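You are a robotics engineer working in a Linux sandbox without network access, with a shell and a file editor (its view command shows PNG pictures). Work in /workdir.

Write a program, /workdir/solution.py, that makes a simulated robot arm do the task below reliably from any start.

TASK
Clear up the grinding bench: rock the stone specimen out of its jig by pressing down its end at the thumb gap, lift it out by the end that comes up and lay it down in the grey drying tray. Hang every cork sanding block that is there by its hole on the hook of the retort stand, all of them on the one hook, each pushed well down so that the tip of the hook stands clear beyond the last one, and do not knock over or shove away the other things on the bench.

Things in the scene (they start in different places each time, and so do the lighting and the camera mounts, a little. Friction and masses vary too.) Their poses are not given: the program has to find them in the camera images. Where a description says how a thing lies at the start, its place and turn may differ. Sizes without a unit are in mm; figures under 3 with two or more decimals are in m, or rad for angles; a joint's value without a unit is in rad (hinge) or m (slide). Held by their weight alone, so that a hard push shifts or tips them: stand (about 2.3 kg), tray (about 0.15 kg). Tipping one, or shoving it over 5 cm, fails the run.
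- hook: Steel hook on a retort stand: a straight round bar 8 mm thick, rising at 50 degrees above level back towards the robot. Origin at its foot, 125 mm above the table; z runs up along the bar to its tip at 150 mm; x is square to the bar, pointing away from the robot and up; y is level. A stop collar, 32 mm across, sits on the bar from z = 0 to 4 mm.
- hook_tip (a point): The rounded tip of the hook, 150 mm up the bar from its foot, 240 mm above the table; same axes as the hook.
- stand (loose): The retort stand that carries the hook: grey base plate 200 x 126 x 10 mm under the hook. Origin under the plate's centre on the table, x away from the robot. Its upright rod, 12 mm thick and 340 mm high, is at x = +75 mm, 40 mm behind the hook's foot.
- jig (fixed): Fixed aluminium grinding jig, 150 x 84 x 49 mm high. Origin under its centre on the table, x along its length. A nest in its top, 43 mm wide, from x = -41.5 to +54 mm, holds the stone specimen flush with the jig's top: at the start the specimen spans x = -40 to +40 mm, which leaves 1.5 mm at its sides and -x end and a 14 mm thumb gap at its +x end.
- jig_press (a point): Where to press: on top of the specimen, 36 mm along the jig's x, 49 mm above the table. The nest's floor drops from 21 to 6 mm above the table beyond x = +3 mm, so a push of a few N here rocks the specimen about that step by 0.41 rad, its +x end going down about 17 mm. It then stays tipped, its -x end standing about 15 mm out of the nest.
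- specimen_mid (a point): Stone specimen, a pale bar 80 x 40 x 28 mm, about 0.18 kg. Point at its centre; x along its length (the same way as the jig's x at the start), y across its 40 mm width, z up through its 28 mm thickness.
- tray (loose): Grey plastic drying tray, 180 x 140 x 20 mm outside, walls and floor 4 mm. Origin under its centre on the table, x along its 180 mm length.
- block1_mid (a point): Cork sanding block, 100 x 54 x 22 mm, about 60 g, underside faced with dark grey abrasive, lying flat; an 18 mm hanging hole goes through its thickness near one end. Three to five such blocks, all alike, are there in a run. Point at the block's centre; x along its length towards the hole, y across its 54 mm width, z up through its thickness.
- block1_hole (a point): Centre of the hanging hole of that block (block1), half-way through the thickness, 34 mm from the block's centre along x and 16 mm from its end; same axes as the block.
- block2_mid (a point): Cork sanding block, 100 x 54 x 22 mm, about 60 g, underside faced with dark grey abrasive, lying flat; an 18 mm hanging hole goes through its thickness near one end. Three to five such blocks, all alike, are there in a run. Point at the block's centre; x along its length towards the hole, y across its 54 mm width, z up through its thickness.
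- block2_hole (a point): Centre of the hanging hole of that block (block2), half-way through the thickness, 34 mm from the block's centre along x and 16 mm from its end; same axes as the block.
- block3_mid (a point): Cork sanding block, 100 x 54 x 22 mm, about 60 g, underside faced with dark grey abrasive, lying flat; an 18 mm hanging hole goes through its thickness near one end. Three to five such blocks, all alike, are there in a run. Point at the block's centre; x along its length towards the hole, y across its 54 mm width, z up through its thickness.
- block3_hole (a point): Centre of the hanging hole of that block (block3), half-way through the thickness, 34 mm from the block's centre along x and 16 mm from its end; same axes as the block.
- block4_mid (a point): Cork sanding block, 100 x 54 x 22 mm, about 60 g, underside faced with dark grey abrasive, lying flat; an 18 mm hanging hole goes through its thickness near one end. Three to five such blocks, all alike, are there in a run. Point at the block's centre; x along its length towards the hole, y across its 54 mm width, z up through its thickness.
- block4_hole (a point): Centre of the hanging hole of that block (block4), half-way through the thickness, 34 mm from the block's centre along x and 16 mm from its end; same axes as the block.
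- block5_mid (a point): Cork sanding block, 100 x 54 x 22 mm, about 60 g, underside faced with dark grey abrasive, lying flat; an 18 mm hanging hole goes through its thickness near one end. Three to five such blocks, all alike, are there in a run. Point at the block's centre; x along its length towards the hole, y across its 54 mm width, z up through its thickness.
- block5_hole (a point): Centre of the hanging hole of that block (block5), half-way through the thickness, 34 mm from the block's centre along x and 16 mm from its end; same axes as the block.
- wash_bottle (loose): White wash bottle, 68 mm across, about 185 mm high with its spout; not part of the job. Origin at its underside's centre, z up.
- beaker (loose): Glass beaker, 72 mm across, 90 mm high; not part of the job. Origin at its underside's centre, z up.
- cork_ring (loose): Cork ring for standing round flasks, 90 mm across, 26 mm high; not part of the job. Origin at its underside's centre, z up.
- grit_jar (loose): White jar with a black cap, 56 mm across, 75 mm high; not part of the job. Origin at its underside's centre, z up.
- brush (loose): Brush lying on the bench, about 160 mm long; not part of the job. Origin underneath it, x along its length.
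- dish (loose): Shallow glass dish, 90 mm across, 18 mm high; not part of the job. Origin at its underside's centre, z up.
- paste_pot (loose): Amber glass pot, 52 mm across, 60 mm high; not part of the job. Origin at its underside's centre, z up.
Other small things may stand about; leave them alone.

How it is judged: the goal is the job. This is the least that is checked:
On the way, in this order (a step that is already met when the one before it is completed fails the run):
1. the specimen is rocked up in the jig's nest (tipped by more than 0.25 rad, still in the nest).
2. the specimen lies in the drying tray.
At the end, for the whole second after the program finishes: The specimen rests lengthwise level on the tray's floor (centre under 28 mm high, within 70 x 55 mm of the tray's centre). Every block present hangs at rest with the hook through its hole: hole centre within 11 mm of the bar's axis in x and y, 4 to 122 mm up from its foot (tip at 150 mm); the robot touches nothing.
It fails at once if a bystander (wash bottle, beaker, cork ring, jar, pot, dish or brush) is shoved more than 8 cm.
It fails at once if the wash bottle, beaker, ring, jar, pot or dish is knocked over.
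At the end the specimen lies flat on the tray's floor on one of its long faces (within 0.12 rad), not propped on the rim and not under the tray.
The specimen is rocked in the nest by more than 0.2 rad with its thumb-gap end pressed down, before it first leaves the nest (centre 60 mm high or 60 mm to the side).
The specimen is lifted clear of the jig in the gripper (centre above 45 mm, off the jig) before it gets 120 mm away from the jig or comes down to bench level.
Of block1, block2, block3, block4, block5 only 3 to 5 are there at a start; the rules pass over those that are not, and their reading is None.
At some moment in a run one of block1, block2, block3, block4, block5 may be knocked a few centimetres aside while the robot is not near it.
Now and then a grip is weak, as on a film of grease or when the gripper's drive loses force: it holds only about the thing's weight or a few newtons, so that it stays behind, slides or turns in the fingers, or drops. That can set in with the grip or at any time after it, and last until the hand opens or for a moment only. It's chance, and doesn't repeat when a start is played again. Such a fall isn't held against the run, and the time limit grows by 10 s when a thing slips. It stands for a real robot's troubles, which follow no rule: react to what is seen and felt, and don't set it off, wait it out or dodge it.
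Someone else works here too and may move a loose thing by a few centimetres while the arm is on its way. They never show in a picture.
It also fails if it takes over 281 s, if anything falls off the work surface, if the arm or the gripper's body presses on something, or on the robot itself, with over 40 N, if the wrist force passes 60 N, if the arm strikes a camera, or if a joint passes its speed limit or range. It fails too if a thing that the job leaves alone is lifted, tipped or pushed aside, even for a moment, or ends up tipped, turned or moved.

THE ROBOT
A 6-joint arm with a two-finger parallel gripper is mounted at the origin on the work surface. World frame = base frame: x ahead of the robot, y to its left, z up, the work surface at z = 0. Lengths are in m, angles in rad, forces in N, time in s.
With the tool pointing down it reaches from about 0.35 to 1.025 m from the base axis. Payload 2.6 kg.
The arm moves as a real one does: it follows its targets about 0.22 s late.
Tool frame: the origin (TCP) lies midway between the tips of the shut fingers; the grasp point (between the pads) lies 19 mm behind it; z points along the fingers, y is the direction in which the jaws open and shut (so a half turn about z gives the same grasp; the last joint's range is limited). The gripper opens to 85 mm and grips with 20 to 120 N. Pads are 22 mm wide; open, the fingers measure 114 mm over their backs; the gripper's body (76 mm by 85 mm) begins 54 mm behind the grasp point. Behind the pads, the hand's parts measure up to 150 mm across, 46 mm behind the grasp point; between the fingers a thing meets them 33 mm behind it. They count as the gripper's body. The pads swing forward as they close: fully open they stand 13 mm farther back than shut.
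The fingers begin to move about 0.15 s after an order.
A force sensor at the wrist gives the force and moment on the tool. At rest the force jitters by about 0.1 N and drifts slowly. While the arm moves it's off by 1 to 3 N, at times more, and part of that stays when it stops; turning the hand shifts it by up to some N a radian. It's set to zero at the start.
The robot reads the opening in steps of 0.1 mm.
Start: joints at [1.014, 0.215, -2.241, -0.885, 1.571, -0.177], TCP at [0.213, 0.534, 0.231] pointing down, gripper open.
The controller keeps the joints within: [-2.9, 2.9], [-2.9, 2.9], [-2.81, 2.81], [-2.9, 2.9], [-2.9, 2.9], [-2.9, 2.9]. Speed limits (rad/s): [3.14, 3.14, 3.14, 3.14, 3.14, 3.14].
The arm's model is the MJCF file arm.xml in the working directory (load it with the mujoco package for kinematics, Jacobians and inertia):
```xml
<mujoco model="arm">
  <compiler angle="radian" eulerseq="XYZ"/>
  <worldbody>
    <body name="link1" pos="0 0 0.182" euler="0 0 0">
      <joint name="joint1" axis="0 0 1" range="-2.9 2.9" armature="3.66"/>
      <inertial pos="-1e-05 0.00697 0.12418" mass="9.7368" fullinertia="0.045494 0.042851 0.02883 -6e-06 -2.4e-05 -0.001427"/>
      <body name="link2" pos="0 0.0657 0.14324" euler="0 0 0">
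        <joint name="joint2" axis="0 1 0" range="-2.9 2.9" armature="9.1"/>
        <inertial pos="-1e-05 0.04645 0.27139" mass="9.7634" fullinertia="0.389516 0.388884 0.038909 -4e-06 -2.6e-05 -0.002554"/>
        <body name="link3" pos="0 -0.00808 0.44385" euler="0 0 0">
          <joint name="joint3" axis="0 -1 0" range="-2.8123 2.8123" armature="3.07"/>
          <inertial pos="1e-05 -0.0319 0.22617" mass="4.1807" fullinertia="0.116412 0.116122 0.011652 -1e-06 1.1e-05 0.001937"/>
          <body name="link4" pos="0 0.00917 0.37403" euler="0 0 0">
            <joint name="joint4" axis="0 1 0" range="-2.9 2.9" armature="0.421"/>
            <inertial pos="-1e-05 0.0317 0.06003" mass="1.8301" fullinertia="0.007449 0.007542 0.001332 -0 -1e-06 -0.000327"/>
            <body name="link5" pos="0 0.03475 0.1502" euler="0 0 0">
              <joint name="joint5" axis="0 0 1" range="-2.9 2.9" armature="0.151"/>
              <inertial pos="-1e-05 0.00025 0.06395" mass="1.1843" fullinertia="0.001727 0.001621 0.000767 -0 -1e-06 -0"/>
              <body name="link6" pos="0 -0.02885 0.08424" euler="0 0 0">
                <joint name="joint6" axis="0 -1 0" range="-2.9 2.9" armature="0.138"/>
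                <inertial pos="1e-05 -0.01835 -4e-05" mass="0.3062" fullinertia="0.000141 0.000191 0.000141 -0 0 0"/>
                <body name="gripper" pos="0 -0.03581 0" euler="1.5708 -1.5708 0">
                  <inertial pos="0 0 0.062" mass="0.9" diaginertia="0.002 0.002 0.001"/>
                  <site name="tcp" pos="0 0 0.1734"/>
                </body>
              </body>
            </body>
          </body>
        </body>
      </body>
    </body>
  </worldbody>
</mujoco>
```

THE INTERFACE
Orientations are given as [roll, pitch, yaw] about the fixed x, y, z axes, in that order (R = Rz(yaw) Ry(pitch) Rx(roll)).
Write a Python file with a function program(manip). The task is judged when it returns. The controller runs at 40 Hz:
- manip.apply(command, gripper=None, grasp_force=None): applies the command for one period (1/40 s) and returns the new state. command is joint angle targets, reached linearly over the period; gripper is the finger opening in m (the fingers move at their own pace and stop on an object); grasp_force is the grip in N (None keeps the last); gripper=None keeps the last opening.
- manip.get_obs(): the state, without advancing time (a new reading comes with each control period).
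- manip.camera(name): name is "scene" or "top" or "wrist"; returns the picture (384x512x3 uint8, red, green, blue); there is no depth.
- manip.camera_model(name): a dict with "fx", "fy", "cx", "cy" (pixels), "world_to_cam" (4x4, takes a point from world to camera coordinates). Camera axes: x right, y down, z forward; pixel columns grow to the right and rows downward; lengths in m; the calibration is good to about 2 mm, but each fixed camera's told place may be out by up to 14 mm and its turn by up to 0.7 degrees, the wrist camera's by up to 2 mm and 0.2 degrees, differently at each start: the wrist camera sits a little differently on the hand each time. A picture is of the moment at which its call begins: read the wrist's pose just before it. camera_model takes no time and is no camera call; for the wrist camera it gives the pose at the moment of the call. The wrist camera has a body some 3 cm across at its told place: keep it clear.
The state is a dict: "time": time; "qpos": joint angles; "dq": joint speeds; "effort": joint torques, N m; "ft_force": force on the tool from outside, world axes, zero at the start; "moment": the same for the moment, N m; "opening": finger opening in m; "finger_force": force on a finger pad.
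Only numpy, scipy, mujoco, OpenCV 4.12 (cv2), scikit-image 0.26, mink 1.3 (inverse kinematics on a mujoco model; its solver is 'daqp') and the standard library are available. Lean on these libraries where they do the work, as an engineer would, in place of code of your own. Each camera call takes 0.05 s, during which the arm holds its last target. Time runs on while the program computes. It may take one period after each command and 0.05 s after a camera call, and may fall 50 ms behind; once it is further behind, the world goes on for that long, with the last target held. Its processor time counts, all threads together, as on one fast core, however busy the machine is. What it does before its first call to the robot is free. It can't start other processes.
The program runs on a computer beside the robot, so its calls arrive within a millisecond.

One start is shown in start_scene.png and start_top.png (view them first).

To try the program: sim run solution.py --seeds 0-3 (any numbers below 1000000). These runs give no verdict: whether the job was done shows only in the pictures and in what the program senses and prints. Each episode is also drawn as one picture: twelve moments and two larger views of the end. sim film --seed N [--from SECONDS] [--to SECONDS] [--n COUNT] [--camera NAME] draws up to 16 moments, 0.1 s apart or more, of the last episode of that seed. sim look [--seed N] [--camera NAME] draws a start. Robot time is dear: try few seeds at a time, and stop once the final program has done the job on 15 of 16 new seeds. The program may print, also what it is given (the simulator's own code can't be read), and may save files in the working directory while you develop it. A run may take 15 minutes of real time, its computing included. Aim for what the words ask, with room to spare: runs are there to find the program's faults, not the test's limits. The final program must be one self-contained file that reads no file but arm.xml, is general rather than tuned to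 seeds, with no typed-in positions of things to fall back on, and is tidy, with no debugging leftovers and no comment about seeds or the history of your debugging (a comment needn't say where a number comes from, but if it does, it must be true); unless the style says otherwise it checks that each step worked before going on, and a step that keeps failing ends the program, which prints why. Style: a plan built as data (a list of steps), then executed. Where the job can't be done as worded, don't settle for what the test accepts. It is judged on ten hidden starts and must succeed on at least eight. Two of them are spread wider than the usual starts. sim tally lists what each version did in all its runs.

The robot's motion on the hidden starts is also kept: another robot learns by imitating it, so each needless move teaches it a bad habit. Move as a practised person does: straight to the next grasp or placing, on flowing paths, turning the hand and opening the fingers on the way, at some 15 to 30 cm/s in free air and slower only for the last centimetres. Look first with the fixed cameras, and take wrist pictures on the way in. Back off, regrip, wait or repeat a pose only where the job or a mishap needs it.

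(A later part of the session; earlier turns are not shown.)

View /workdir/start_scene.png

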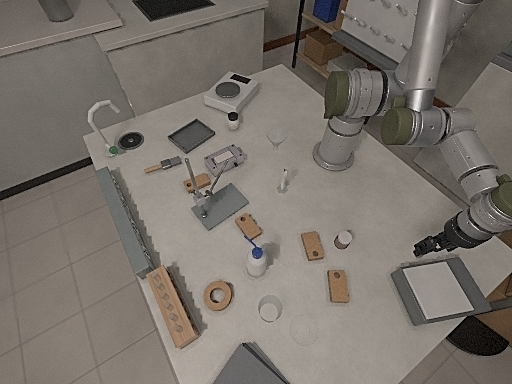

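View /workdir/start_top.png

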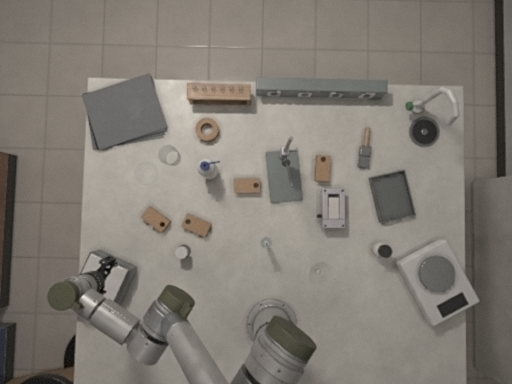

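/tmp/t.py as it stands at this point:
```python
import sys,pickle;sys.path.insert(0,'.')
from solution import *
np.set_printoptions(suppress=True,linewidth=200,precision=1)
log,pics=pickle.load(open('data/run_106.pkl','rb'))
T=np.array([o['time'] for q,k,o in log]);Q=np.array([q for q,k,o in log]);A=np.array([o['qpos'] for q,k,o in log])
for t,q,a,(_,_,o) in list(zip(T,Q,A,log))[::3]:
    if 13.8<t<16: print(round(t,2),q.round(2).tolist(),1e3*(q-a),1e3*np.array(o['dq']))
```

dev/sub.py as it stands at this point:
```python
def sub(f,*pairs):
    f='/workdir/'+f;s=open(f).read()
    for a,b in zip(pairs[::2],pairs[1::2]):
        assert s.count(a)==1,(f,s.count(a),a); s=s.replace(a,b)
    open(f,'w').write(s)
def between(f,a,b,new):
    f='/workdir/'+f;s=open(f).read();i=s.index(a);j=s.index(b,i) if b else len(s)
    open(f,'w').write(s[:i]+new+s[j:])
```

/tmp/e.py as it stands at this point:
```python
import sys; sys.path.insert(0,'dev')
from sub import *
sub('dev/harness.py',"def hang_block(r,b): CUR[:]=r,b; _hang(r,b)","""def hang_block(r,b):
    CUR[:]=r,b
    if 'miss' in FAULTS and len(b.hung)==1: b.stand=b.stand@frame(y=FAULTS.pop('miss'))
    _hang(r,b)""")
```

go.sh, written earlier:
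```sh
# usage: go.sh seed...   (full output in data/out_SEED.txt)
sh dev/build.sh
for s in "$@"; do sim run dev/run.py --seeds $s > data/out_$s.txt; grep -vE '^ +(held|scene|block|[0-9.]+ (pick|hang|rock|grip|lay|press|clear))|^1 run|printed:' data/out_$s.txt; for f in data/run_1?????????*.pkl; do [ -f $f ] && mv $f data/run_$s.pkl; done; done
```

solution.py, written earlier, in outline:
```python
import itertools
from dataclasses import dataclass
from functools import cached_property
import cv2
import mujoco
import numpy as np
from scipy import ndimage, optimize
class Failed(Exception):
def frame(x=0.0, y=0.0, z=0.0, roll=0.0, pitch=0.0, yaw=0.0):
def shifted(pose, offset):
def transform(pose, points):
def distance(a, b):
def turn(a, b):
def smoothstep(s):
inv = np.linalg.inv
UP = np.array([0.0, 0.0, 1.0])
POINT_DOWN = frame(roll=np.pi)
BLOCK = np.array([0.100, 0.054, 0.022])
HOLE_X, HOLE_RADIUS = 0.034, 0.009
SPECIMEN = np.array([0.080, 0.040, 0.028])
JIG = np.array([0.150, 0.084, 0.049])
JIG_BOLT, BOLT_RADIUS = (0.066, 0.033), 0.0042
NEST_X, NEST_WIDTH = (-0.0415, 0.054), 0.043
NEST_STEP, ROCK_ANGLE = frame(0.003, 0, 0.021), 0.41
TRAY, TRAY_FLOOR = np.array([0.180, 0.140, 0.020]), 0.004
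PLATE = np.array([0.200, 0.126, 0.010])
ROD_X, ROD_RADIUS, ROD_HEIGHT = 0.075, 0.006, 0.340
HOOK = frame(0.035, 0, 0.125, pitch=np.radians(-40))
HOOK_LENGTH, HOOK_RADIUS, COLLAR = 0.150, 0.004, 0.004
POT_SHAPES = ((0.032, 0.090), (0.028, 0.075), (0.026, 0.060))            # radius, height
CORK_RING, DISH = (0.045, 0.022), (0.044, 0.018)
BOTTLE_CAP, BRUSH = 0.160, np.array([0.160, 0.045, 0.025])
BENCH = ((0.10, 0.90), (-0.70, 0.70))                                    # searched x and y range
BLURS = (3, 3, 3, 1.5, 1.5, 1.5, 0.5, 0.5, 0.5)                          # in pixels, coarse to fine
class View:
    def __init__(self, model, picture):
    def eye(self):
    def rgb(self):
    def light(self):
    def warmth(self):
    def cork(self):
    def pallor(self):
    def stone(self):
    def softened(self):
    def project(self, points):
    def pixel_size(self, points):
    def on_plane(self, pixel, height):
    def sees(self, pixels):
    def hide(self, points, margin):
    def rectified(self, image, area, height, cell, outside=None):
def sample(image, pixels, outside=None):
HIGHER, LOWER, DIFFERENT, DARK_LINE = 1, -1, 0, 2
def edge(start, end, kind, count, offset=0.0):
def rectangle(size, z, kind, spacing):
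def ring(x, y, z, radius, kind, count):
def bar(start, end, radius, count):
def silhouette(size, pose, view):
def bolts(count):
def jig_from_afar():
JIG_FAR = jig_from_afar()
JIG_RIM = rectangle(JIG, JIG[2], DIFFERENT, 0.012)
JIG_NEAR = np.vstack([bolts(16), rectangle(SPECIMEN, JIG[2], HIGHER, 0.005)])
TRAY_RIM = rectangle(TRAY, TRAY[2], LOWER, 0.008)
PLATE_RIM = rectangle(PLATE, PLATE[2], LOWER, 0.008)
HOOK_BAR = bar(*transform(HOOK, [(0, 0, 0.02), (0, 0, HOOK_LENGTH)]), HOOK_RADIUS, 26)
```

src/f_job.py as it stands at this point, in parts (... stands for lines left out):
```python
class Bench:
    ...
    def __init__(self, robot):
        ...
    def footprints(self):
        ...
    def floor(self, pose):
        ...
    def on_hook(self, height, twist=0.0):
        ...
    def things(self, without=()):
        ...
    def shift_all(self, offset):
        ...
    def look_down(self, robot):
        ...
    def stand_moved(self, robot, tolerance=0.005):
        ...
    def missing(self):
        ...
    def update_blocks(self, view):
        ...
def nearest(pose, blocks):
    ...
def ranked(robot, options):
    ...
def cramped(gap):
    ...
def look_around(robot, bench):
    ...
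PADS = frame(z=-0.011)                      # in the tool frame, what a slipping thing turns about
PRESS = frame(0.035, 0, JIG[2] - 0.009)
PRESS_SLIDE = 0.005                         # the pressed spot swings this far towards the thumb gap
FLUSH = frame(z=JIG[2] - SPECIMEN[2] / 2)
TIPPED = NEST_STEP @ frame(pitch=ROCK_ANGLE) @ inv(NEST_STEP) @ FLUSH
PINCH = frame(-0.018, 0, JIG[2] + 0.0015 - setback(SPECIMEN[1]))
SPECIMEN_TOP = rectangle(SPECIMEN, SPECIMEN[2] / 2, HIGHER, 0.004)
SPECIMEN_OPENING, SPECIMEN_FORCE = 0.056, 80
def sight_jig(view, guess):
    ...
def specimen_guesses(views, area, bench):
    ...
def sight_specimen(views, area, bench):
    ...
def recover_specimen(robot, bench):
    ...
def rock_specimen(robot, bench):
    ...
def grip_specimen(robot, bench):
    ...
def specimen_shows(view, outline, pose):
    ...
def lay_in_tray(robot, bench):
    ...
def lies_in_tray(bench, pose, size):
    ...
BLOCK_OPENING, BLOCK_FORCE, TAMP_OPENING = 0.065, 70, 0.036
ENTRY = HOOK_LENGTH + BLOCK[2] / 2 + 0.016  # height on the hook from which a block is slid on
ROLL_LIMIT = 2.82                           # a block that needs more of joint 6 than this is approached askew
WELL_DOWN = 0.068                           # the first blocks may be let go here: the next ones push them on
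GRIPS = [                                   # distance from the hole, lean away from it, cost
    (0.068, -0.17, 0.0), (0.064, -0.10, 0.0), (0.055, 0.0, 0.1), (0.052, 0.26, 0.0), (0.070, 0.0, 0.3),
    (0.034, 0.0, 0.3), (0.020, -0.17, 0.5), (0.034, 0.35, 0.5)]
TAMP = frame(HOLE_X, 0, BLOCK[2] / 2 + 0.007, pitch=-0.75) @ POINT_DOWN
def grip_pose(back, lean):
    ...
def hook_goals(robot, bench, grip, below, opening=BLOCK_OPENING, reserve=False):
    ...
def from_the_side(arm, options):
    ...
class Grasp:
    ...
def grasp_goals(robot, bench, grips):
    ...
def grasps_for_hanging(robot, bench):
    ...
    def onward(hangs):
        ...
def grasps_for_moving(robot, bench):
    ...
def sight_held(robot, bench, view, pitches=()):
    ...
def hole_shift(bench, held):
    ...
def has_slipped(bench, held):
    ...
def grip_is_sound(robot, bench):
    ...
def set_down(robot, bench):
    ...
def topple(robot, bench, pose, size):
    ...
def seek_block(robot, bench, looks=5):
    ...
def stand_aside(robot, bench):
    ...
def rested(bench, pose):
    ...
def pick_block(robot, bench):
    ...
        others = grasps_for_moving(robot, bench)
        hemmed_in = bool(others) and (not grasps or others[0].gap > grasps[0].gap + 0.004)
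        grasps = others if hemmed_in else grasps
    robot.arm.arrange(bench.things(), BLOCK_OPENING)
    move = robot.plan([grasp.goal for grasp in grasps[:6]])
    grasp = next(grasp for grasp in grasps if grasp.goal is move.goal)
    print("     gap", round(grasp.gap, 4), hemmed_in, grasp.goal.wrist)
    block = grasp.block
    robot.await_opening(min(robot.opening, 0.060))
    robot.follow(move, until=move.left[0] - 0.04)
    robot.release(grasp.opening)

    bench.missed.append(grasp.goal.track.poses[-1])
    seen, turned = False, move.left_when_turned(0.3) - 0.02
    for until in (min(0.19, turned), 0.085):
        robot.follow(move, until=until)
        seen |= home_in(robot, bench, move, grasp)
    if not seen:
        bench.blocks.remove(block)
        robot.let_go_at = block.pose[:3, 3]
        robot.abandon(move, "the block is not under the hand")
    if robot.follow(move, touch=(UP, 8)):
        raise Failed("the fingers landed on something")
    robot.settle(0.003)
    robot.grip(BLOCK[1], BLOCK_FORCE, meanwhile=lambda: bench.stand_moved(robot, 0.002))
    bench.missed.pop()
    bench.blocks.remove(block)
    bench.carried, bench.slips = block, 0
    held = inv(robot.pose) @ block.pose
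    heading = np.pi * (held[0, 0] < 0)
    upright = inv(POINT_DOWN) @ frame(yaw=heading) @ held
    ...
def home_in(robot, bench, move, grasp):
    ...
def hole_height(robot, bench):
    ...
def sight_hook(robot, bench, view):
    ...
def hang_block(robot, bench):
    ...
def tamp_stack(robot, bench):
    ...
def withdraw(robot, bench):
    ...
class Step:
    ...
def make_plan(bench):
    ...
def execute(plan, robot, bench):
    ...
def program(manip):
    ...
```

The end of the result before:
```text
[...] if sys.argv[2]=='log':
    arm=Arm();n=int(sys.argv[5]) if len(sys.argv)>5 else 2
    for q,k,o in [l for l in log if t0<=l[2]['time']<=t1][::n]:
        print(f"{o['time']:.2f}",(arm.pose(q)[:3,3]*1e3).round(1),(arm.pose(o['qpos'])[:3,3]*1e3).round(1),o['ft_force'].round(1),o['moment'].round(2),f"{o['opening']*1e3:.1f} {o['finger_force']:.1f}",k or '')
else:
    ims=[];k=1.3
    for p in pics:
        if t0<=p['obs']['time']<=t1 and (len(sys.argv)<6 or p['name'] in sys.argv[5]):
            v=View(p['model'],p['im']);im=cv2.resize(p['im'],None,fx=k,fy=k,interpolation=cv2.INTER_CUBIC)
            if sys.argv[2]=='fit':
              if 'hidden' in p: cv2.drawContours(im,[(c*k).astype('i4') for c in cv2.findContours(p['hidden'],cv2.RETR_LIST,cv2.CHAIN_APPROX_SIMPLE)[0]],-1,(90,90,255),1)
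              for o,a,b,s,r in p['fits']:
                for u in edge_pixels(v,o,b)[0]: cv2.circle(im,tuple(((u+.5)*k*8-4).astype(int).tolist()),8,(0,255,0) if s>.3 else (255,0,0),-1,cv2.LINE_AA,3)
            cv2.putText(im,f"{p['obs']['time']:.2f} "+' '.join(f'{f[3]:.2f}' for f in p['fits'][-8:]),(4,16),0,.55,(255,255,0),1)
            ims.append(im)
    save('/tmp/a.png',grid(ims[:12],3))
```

```bash
cd /workdir && cat > /tmp/t.py <<'EOF'
import sys,pickle;sys.path.insert(0,'.')
from solution import *
import matplotlib
EOF
python /tmp/t.py 2>&1 | tail -1; cat > dev/track.py <<'EOF'
import sys,pickle;sys.path.insert(0,'.')
from solution import *
np.set_printoptions(suppress=True,linewidth=200,precision=1)
arm=Arm()
for s in sys.argv[1:]:
    log,pics=pickle.load(open(f'data/run_{s}.pkl','rb'))
    T=np.array([o['time'] for q,k,o in log]);Q=np.array([q for q,k,o in log]);A=np.array([o['qpos'] for q,k,o in log])
    out=[];E=[]
    for i,(q,k,o) in enumerate(log):
        if k.get('grasp_force')==BLOCK_FORCE:
            g=arm.pose(Q[i]);j=i
            while arm.pose(A[j])[2,3]<g[2,3]+.02 and j>i-60: j-=1
            e=(inv(g)@arm.pose(A[j]))[:2,3]*1e3;e2=(inv(g)@arm.pose(A[i]))[:2,3]*1e3
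            out.append(f'{e[1]:.1f}/{e2[1]:.1f}');E.append(np.abs(Q[i+6]-A[i+6])*1e3)
    print(s,' '.join(out),np.max(E,axis=0))
EOF
python dev/track.py 1 2 3 4 7 13 17 100 101 102 103 104 105 106
```

```text
ModuleNotFoundError: No module named 'matplotlib'
1 -2.5/-1.3 0.4/0.3 2.2/1.0 -1.0/-0.6 -10.9/-1.9 [0.5 2.9 0.9 2.  1.  0.9]
2 -1.8/-1.0 -1.7/-0.8 -0.3/0.0 1.3/1.0 1.0/0.7 [0.9 3.4 0.5 3.1 0.1 0.7]
3 0.8/0.9 -1.0/1.2 -0.2/0.2 -0.1/0.7 0.1/-0.2 -0.7/-0.3 [1.2 3.2 1.5 3.  0.8 1.3]
4 0.6/0.3 3.6/1.0 0.1/0.4 1.2/-1.4 2.7/1.2 1.0/0.3 [0.5 2.7 1.2 1.7 0.3 0.8]
7 -2.4/-1.0 -0.8/-0.3 -3.1/-0.6 1.5/0.4 0.5/0.2 3.3/1.5 [0.7 2.7 1.  1.7 1.2 1.5]
13 -0.9/-0.4 -0.5/0.2 2.2/0.9 -1.3/-0.6 -1.4/-0.6 [0.7 3.2 1.  1.7 1.4 0.7]
17 2.0/1.2 0.7/0.8 -9.8/-1.8 3.5/1.1 [0.9 1.7 0.6 1.3 0.9 0.8]
100 1.1/-0.5 -0.5/-0.3 13.8/0.3 [0.4 2.1 0.9 1.4 1.2 0.4]
101 0.1/-0.8 -0.6/-0.4 -17.6/-1.1 [0.4 1.9 1.7 1.7 1.8 1.1]
102 -3.1/-1.3 1.9/0.9 -1.9/-0.7 4.2/1.1 2.7/1.1 [1.5 3.  0.9 2.  1.2 1.4]
103 1.5/-0.2 -1.0/-0.5 2.6/0.9 -1.5/-0.5 -1.8/-0.6 0.8/0.5 [0.2 2.9 1.3 2.6 0.9 0.7]
104 -1.7/-0.7 -1.5/-0.7 -3.7/-1.4 -1.3/-0.9 [0.4 2.9 1.  2.1 0.8 1.1]
105 -0.2/-0.7 -1.5/-0.6 1.7/1.0 [1.4 2.7 0.2 2.6 0.6 0.5]
106 -0.8/-0.7 1.1/0.8 -3.5/-1.1 [1.3 3.2 1.  2.  0.7 1.1]
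```

```bash
cd /workdir && cat > /tmp/t.py <<'EOF'
import sys,pickle;sys.path.insert(0,'.')
from solution import *
np.set_printoptions(suppress=True,linewidth=200,precision=1)
arm=Arm()
def load(s):
    log,pics=pickle.load(open(f'data/run_{s}.pkl','rb'))
    T=np.array([o['time'] for q,k,o in log]);Q=np.array([q for q,k,o in log]);A=np.array([o['qpos'] for q,k,o in log])
    g=np.arange(T[0],T[-1],.0125)
    # target: held until the last period before each reading
    TT=np.ravel(np.c_[T-.025,T]);QQ=np.repeat(Q,2,axis=0);QQ=np.vstack([QQ[:1],QQ[:-1]])
    return T,g,np.column_stack([np.interp(g,TT,c) for c in QQ.T]),A
from scipy.signal import lfilter
def model(g,Qg,T,d,t1,t2):
    x=Qg-Qg[0]
    for t in (t1,t2):
        a=np.exp(-.0125/t);x=lfilter([(1-a)/2,(1-a)/2],[1,-a],x,axis=0)
    return np.column_stack([np.interp(T-d,g,c) for c in (x+Qg[0]).T])
for s in ('106','102','104','7'):
    T,g,Qg,A=load(s)
    for j in range(6):
        f=lambda p:(model(g,Qg[:,j:j+1],T,*p)[:,0]-A[:,j])*1e3
        r=optimize.least_squares(f,[.1,.08,.03],bounds=([0,.002,.002],[.3,.3,.3]),loss='soft_l1')
        print(s,j,(r.x*1e3),round(r.x.sum(),3),np.std(r.fun).round(1),np.abs(r.fun).max().round(1))
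T,g,Qg,A=load('106');M=model(g,Qg,T,*r.x)
for i in np.flatnonzero((T>14)&(T<15.5))[::3]:
    print(round(T[i],2),(M[i]-A[i])*1e3,arm.pose(M[i])[:3,3]*1e3,arm.pose(A[i])[:3,3]*1e3)
EOF
python /tmp/t.py
```

```text
106 0 [ 82.1 114.1  20.1] 0.216 2.1 6.1
106 1 [ 95.8 103.6  15.7] 0.215 4.5 17.0
106 2 [ 96.5 117.9   2. ] 0.216 3.4 12.4
106 3 [ 45.9 113.4  55.6] 0.215 2.8 7.0
106 4 [ 81.3 151.2   2. ] 0.235 1.6 5.8
106 5 [ 50.2 118.2  41.5] 0.21 2.0 5.6
102 0 [55.1 94.7 60.7] 0.211 1.9 5.6
102 1 [ 98.1 101.2  15.2] 0.215 3.6 12.5
102 2 [ 91.9 119.4   2. ] 0.213 3.5 12.1
102 3 [ 45.7 113.5  52.3] 0.211 2.7 7.5
102 4 [ 46.  113.8  50.4] 0.21 2.8 7.0
102 5 [ 45.7 114.2  49.3] 0.209 1.6 5.7
104 0 [ 60.5 100.8  48.5] 0.21 2.7 7.2
104 1 [ 91.2 106.5  16.9] 0.215 4.1 14.3
104 2 [ 75.  117.3  23.4] 0.216 3.4 13.2
104 3 [ 51.9 120.2  41.3] 0.213 2.8 7.6
104 4 [ 79.8 141.5   2. ] 0.223 1.6 5.3
104 5 [ 70.9 127.4  13.8] 0.212 2.0 5.5
7 0 [ 91.7 114.9   6.2] 0.213 2.5 6.2
7 1 [104.  107.1   2. ] 0.213 3.4 11.9
7 2 [ 89.7 121.6   2. ] 0.213 3.2 10.3
7 3 [ 53.4 120.8  38.9] 0.213 2.9 10.0
7 4 [ 43.6 110.6  55.4] 0.21 2.8 6.9
7 5 [ 59.9 124.3  27.7] 0.212 1.9 5.6
14.02 [ 3.5 20.7 -4.5 -5.3  5.   0.1] [406.8 110.5 219.2] [410.4 107.8 228.2]
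14.1 [ 3.5 20.2 -4.9 -5.1  5.   0.1] [404.7 130.9 210.1] [409.  128.3 219.1]
14.18 [ 3.5 19.6 -5.4 -4.8  5.   0. ] [402.8 150.7 200. ] [407.7 148.4 209. ]
14.3 [ 3.8 16.5 -6.3 -6.3  4.6 -0. ] [399.6 180.7 181.8] [404.9 178.7 189.4]
14.38 [ 2.7 16.1 -6.6 -4.4  4.7 -0.1] [397.9 194.1 171.8] [403.8 192.8 179.8]
14.45 [ 3.1 16.9 -7.5 -3.8  4.8  0.2] [396.5 206.3 159.8] [403.6 205.1 168.6]
14.52 [ 3.1 16.4 -8.2 -4.4  4.8  1.3] [395.5 214.8 146.8] [403.  213.9 155.2]
14.6 [ 3.2 15.2 -8.5 -4.8  4.9  2.8] [394.7 219.5 133.4] [402.4 218.7 141.2]
14.68 [ 3.5 14.5 -8.8 -4.7  4.9  4. ] [394.2 222.  120.1] [402.2 221.1 127.4]
14.8 [ 4.6 13.5 -9.4 -4.9  4.9  5. ] [393.8 223.9  97.7] [402.5 222.8 104.3]
14.88 [ 5.5 10.6 -9.3 -6.2  5.1  5.2] [393.5 224.4  86.6] [401.5 222.6  91.3]
14.95 [ 5.1 12.1 -8.3 -3.8  4.9  5.3] [393.3 224.6  76. ] [401.6 223.1  81.6]
15.02 [ 5.4 13.  -5.  -4.5  5.   5. ] [393.3 224.7  64.3] [399.8 222.6  69.4]
15.1 [ 5.5 12.7 -4.7 -5.3  5.   4.3] [393.1 224.6  52.1] [399.5 222.5  56.8]
15.18 [ 5.4 11.  -5.2 -6.3  5.   3.7] [393.  224.5  40.9] [399.  222.4  44.7]
15.25 [ 5.4  9.8 -5.5 -6.4  5.1  3.3] [392.7 224.5  32. ] [398.7 222.2  35.1]
15.32 [ 5.1  9.9 -5.7 -6.   5.   3.1] [392.6 224.4  24.6] [398.7 222.3  27.9]
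15.4 [ 5.2 10.6 -5.9 -5.9  5.1  3. ] [392.4 224.4  17.9] [398.9 222.4  21.4]
15.48 [ 5.2 11.3 -5.6 -4.2  4.3  3. ] [392.3 224.3  11.6] [399.3 222.6  15.8]
```

```bash
cd /workdir && cat >> /tmp/t.py <<'EOF'
print()
for s in ('106','102','104','7','3'):
    T,g,Qg,A=load(s);M=model(g,Qg,T,.046,.114,.049);V=np.gradient(M,T,axis=0);Ac=np.gradient(V,T,axis=0)
    out=[]
    for j in range(6):
        k=np.abs(V[:,j])>.03
        X=np.c_[np.sign(V[k,j]),V[k,j],Ac[k,j],np.ones(k.sum())];y=(M-A)[k,j]*1e3
        c=np.linalg.lstsq(X,y,rcond=None)[0];out.append(f'{c} {np.std(y-X@c):.1f}')
    print(s,' | '.join(out))
EOF
python /tmp/t.py | tail -5
```

```text
106 [2.5 1.1 1.  1.3] 2.1 | [-0.6  9.8  2.2  2.8] 4.6 | [ 0.9 10.6  0.7  0.7] 3.3 | [ 1.8  2.7 -0.2 -0.9] 2.5 | [ 2.1 11.8 -0.6  0.9] 1.5 | [ 1.5  0.2 -0.   0.3] 1.9
102 [1.1 0.9 0.9 0.5] 1.9 | [0.3 7.7 2.  1.9] 3.7 | [1.2 6.7 0.5 0.7] 3.4 | [ 2.4  0.6 -0.1 -0.6] 2.3 | [ 4.  -0.4 -0.1  1.8] 1.9 | [ 1.2 -0.5 -0.  -0.5] 1.6
104 [ 3.2 -4.2  0.9 -0.2] 2.4 | [-0.4  8.4  1.8  2.1] 4.3 | [0.8 8.3 0.4 1.2] 3.5 | [ 3.   0.7 -0.2  0. ] 2.4 | [ 0.9 12.2 -0.7 -0.8] 1.7 | [ 2.9  1.2 -0.  -0.6] 1.4
7 [2.3 1.4 1.  0.7] 2.7 | [0.4 8.3 1.9 1.8] 3.5 | [1.5 4.6 0.6 0.8] 3.2 | [ 3.2  1.1 -0.2  0. ] 2.4 | [ 3.7 -1.9 -0.1  0.8] 2.2 | [1.4 1.7 0.  0.3] 1.8
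3 [ 0.8  4.2  0.9 -0.1] 2.3 | [-0.1  9.2  2.   3.3] 4.3 | [1.3 3.8 0.7 1.3] 2.6 | [ 2.9  3.1 -0.5 -0.7] 3.3 | [ 1.9  0.7 -0.  -0.4] 2.2 | [ 1.6  0.2 -0.   0.4] 1.8
```

```bash
cd /workdir && cat >> /tmp/t.py <<'EOF'
T,g,Qg,A=load('106');M=model(g,Qg,T,.046,.114,.049);V=np.gradient(M,T,axis=0)
im=np.full((1500,1900,3),255,np.uint8)
for j in range(6):
    y0=125+250*j
    for d in (-5,0,5): cv2.line(im,(0,y0+d*8),(1900,y0+d*8),(200,200,200),1)
    for y,c in (((M-A)[:,j]*8e3,(0,0,255)),(V[:,j]*80,(255,0,0))):
        cv2.polylines(im,[np.c_[T*70,y0-y].astype(np.int32)],False,c,1,cv2.LINE_AA)
cv2.imwrite('/tmp/a.png',im)
EOF
python /tmp/t.py >/dev/null
```

View /tmp/a.png

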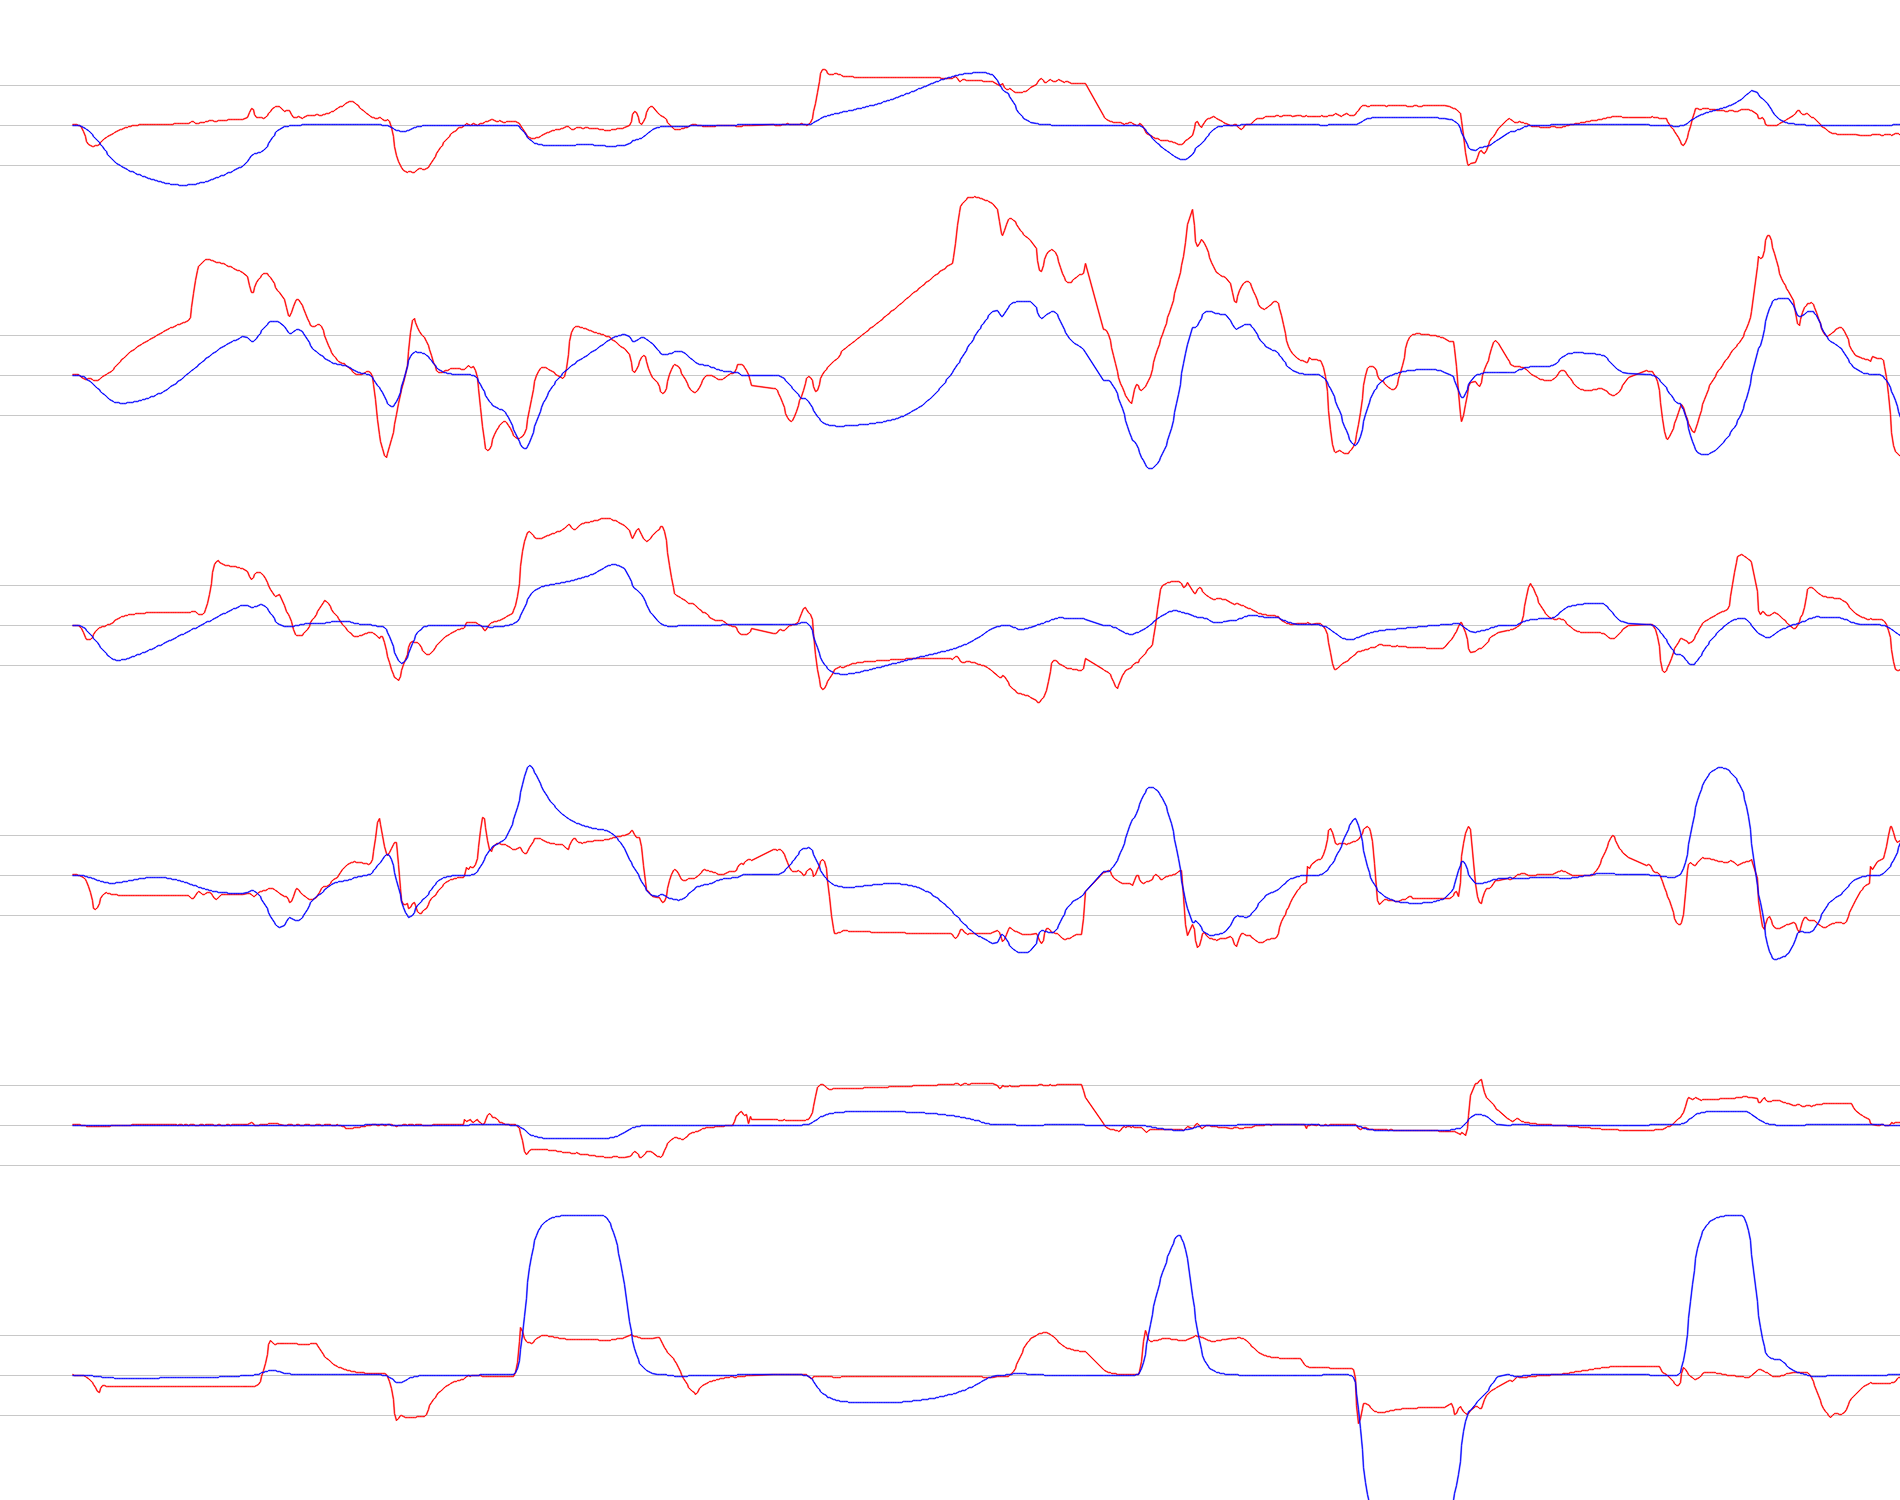

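```bash
cd /workdir && cat >> /tmp/t.py <<'EOF'
print()
R=[]
for s in (1,2,3,4,7,13,17,100,101,102,103,104,105,106):
    T,g,Qg,A=load(s);M=model(g,Qg,T,.046,.114,.049);V=np.abs(np.gradient(M,T,axis=0)).max(1)
    e=np.array([np.linalg.norm((arm.pose(a)-arm.pose(m))[:3,3]) for a,m in zip(A,M)])*1e3
    Vp=np.array([V[(T>t-.3)&(T<=t)].max() for t in T])
    R.append(np.c_[Vp,e])
R=np.vstack(R)
for a,b in zip((0,.05,.1,.15,.2,.25,.3,.4,.6),(.05,.1,.15,.2,.25,.3,.4,.6,3)):
    k=(R[:,0]>=a)&(R[:,0]<b);print(a,b,k.sum(),np.percentile(R[k,1],[50,90,99]))
EOF
python /tmp/t.py | tail -9
```

```text
0 0.05 1464 [0.7 1.6 2.3]
0.05 0.1 1541 [1.  1.9 3.3]
0.1 0.15 1518 [0.9 2.6 4.3]
0.15 0.2 1387 [0.8 3.6 5.4]
0.2 0.25 1443 [0.9 4.1 5.8]
0.25 0.3 1801 [0.9 3.2 5.5]
0.3 0.4 1944 [2.3 4.7 7.1]
0.4 0.6 3647 [3.2 5.4 7.5]
0.6 3 12709 [3.7 5.9 8.5]
```

```bash
cd /workdir && cat >> /tmp/t.py <<'EOF'
print()
for gain in (0,.5,.8):
  out=[];hk=[]
  for s in (1,2,3,4,7,13,17,100,101,102,103,104,105,106):
    log,_=pickle.load(open(f'data/run_{s}.pkl','rb'))
    T,g,Qg,A=load(s);M=model(g,Qg,T,.046,.114,.049);D=M-A
    Dg=np.column_stack([np.interp(g,T,c) for c in D.T]);C=model(g,Dg,T,.046+.025,.114,.049)
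    A2=A+gain*C;P=np.array([arm.pose(a) for a in A]);
    for i,(q,k,o) in enumerate(log):
        if k.get('grasp_force')==BLOCK_FORCE:
            j=i
            while P[j,2,3]<P[i,2,3]+.02 and j>i-60: j-=1
            out.append(np.linalg.norm((arm.pose(A2[j])-arm.pose(M[j]))[:2,3])*1e3)
    v=np.linalg.norm(np.gradient(P[:,:3,3],T,axis=0),axis=1)
    k=(v>.03)&(v<.06)&(P[:,2,3]>.17)&(np.array([o['finger_force'] for _,_,o in log])>30)&(P[:,2,2]>-.9)
    hk+=[np.linalg.norm((inv(P[j])@(arm.pose(A2[j])-arm.pose(M[j]))[:,3])[:2])*1e3 for j in np.flatnonzero(k)]
  print(gain,np.percentile(out,[50,90,100]),np.percentile(hk,[50,90,99]))
EOF
python /tmp/t.py | tail -3
```

```text
0 [2.6 4.4 5.7] [0.9 2.5 5.1]
0.5 [1.3 2.6 3.5] [0.7 2.  3.7]
0.8 [1.  2.2 3.3] [0.9 2.3 3.8]
```

```bash
cd /workdir && cat > /tmp/e.py <<'EOF'
import sys; sys.path.insert(0,'dev')
from sub import *
sub('src/f_job.py','''    block = grasp.block
    robot.await_opening(min(robot.opening, 0.060))
''','''    block = grasp.block
    spare = np.clip(grasp.gap - 0.011, 0, 0.007)        # a fast arm strays by some mm: open wider, or else go slower
    grasp.opening = min(grasp.opening + 2 * spare, 0.085)
    robot.await_opening(min(robot.opening, 0.060))
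''','''        robot.abandon(move, "the block is not under the hand")
''','''        robot.abandon(move, "the block is not under the hand")
    if spare < 0.003:
        robot.follow(move, until=0.04, touch=(UP, 8))
        move.slow_to(0.05)
''')
EOF
python /tmp/e.py; sed -n '/^def pick_block/,/^def home_in/p' src/f_job.py
```

```text
def pick_block(robot, bench):
    """Grip the handiest block by its sides."""
    if robot.held_width:
        if grip_is_sound(robot, bench):
            return
        set_down(robot, bench)
    if bench.carried and robot.let_go_at[2] < 0.07:     # let go so low, it lies where it was taken from or put
        bench.blocks.append(bench.carried)
        robot.release(BLOCK_OPENING + 0.005)
    bench.carried = None
    if bench.missing() > 0 and not seek_block(robot, bench):
        stand_aside(robot, bench)
    bench.update_blocks(bench.look_down(robot))
    if not bench.hung:
        bench.block_count = max(bench.block_count, len(bench.blocks))
    if not bench.blocks:
        raise Failed("a block is nowhere to be seen")
    grasps, hemmed_in = grasps_for_hanging(robot, bench), False
    if not grasps or grasps[0].gap < 0.002:
        others = grasps_for_moving(robot, bench)
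        hemmed_in = bool(others) and (not grasps or others[0].gap > grasps[0].gap + 0.004)
        grasps = others if hemmed_in else grasps
    robot.arm.arrange(bench.things(), BLOCK_OPENING)
    move = robot.plan([grasp.goal for grasp in grasps[:6]])
    grasp = next(grasp for grasp in grasps if grasp.goal is move.goal)
    print("     gap", round(grasp.gap, 4), hemmed_in, grasp.goal.wrist)
    block = grasp.block
    spare = np.clip(grasp.gap - 0.011, 0, 0.007)        # a fast arm strays by some mm: open wider, or else go slower
    grasp.opening = min(grasp.opening + 2 * spare, 0.085)
    robot.await_opening(min(robot.opening, 0.060))
    robot.follow(move, until=move.left[0] - 0.04)
    robot.release(grasp.opening)

    bench.missed.append(grasp.goal.track.poses[-1])
    seen, turned = False, move.left_when_turned(0.3) - 0.02
    for until in (min(0.19, turned), 0.085):
        robot.follow(move, until=until)
        seen |= home_in(robot, bench, move, grasp)
    if not seen:
        bench.blocks.remove(block)
        robot.let_go_at = block.pose[:3, 3]
        robot.abandon(move, "the block is not under the hand")
    if spare < 0.003:
        robot.follow(move, until=0.04, touch=(UP, 8))
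        move.slow_to(0.05)
    if robot.follow(move, touch=(UP, 8)):
        raise Failed("the fingers landed on something")
    robot.settle(0.003)
    robot.grip(BLOCK[1], BLOCK_FORCE, meanwhile=lambda: bench.stand_moved(robot, 0.002))
    bench.missed.pop()
    bench.blocks.remove(block)
    bench.carried, bench.slips = block, 0
    held = inv(robot.pose) @ block.pose
    heading = np.pi * (held[0, 0] < 0)
    upright = inv(POINT_DOWN) @ frame(yaw=heading) @ held
    bench.in_hand = frame(yaw=heading) @ POINT_DOWN @ frame(
        upright[0, 3], 0, upright[2, 3], pitch=np.arctan2(-upright[2, 0], upright[0, 0]))
    held = sight_held(robot, bench, robot.look("wrist"))
    if held is not None and abs(hole_shift(bench, held)[2]) < 0.005:        # it still lies where it was gripped
        bench.in_hand = held
    if grasp.back[2] < 0.9:
        robot.way_out = [(0.008 * UP, 0.1), (0.09 * grasp.back, 0.2)]
    if hemmed_in:
        set_down(robot, bench)
        raise Failed("the block first had to be moved into the open")
    if not block.fallen:
        bench.vacated.append(block.pose)


def home_in(robot, bench, move, grasp):
```

```bash
cd /workdir && cat > /tmp/e.py <<'EOF'
import sys; sys.path.insert(0,'dev')
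from sub import *
sub('src/f_job.py','robot.follow(move, until=0.04, touch=(UP, 8))','robot.follow(move, until=0.045)')
EOF
python /tmp/e.py; sh dev/go.sh 106 107 108; python dev/track.py 106 107 108
```

```text
seed 106: ran (40.23 s, 2.1 s of it while the program computed)
  peaks (forces smoothed over 0.04 s; joint_speed as a share of its limit): {'wrist_N': 8.3, 'joint_speed': 0.64}
         specimen held 0.51 [0.34 0.24]
         laid 0.66 [0.005 0.001 0.018]
         gap 0.04 False 1
         hook [ 0.0035  0.0016 -0.    ] 0.46 0.53
         hung 0.0685 0.015 False 1 [-0.11  1.03 -2.39 -2.45  1.62 -0.09]
         gap 0.0235 False 1
         hung 0.0643 0.037 False 1 [-0.11  0.97 -2.39 -2.32  1.61 -0.09]
         gap 0.0027 False 1
         hung 0.071 0.059 False 1 [-0.11  0.96 -2.41 -2.33  1.61 -0.09]
    Done: the specimen is in the tray and 3 blocks are on the hook.
seed 106 drawn, picture: /workdir/pics/film_59_106.png
seed 107: ran (52.68 s, 2.26 s of it while the program computed)
  peaks (forces smoothed over 0.04 s; joint_speed as a share of its limit): {'wrist_N': 17.35, 'joint_speed': 0.64}
         specimen held 0.46 [0.34 0.33]
         laid 0.72 [-0.001 -0.006  0.018]
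         gap 0.04 False 1
         hook [ 0.0011 -0.0007  0.    ] 0.57 0.62
         hung 0.0688 0.015 False 1 [-0.18  1.01 -2.36 -2.39  1.72 -0.23]
         gap 0.04 False 1
         hung 0.0644 0.037 False 1 [-0.18  1.02 -2.35 -2.39  1.72 -0.24]
         gap 0.04 False 1
         hung 0.0674 0.059 False 1 [-0.17  0.95 -2.37 -2.27  1.7  -0.24]
         gap 0.04 False 1
         hung 0.0829 0.081 False 1 [-0.17  0.92 -2.41 -2.27  1.7  -0.24]
         gap 0.0189 False 1
         hung 0.1047 0.103 False 1 [-0.18  0.96 -2.38 -2.45  1.74 -0.2 ]
    Done: the specimen is in the tray and 5 blocks are on the hook.
seed 107 drawn, picture: /workdir/pics/film_60_107.png
seed 108: ran (63.83 s, 2.52 s of it while the program computed)
  peaks (forces smoothed over 0.04 s; joint_speed as a share of its limit): {'wrist_N': 12.26, 'joint_speed': 0.64}; upsets: ['tray was moved 27 mm at 4.2 s', 'block3 knocked at 53.9 s']
         specimen held 0.4 [0.35 0.2 ]
         laid 0.57 [0.006 0.002 0.018]
         gap 0.0394 False 1
         hook [ 0.003  -0.0017  0.    ] 0.4 0.36
         hung 0.0685 0.015 False 1 [-0.16  1.06 -2.46 -2.55  1.65  0.21]
         gap 0.04 False 1
         hung 0.0383 0.037 False -1 [-0.09  0.65 -1.6   1.53 -1.48 -2.76]
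         gap 0.0125 True -1
    38.7 s, pick block 3: the block first had to be moved into the open
         gap 0.04 False 1
         hung 0.0604 0.059 False -1 [-0.09  0.6  -1.63  1.54 -1.48 -2.76]
         gap 0.0222 True 1
    54.4 s, pick block 4: the block first had to be moved into the open
         gap 0.04 False 1
         hung 0.0825 0.081 False 1 [-0.18  1.04 -2.5  -2.57  1.64  0.06]
    Done: the specimen is in the tray and 4 blocks are on the hook.
seed 108 drawn, picture: /workdir/pics/film_61_108.png
106 -7.0/-2.0 -1.1/-0.4 -0.2/-0.2 [0.  2.3 1.4 1.4 0.9 0.5]
107 -0.9/-0.4 1.6/0.9 -2.9/-1.1 3.3/1.2 -1.5/-0.5 [0.7 3.  1.  2.  0.4 1.7]
108 2.1/0.8 -2.6/-1.4 -0.4/0.4 -1.1/-0.7 0.2/0.1 2.1/1.6 [1.3 3.2 1.1 2.7 1.3 2.3]
```

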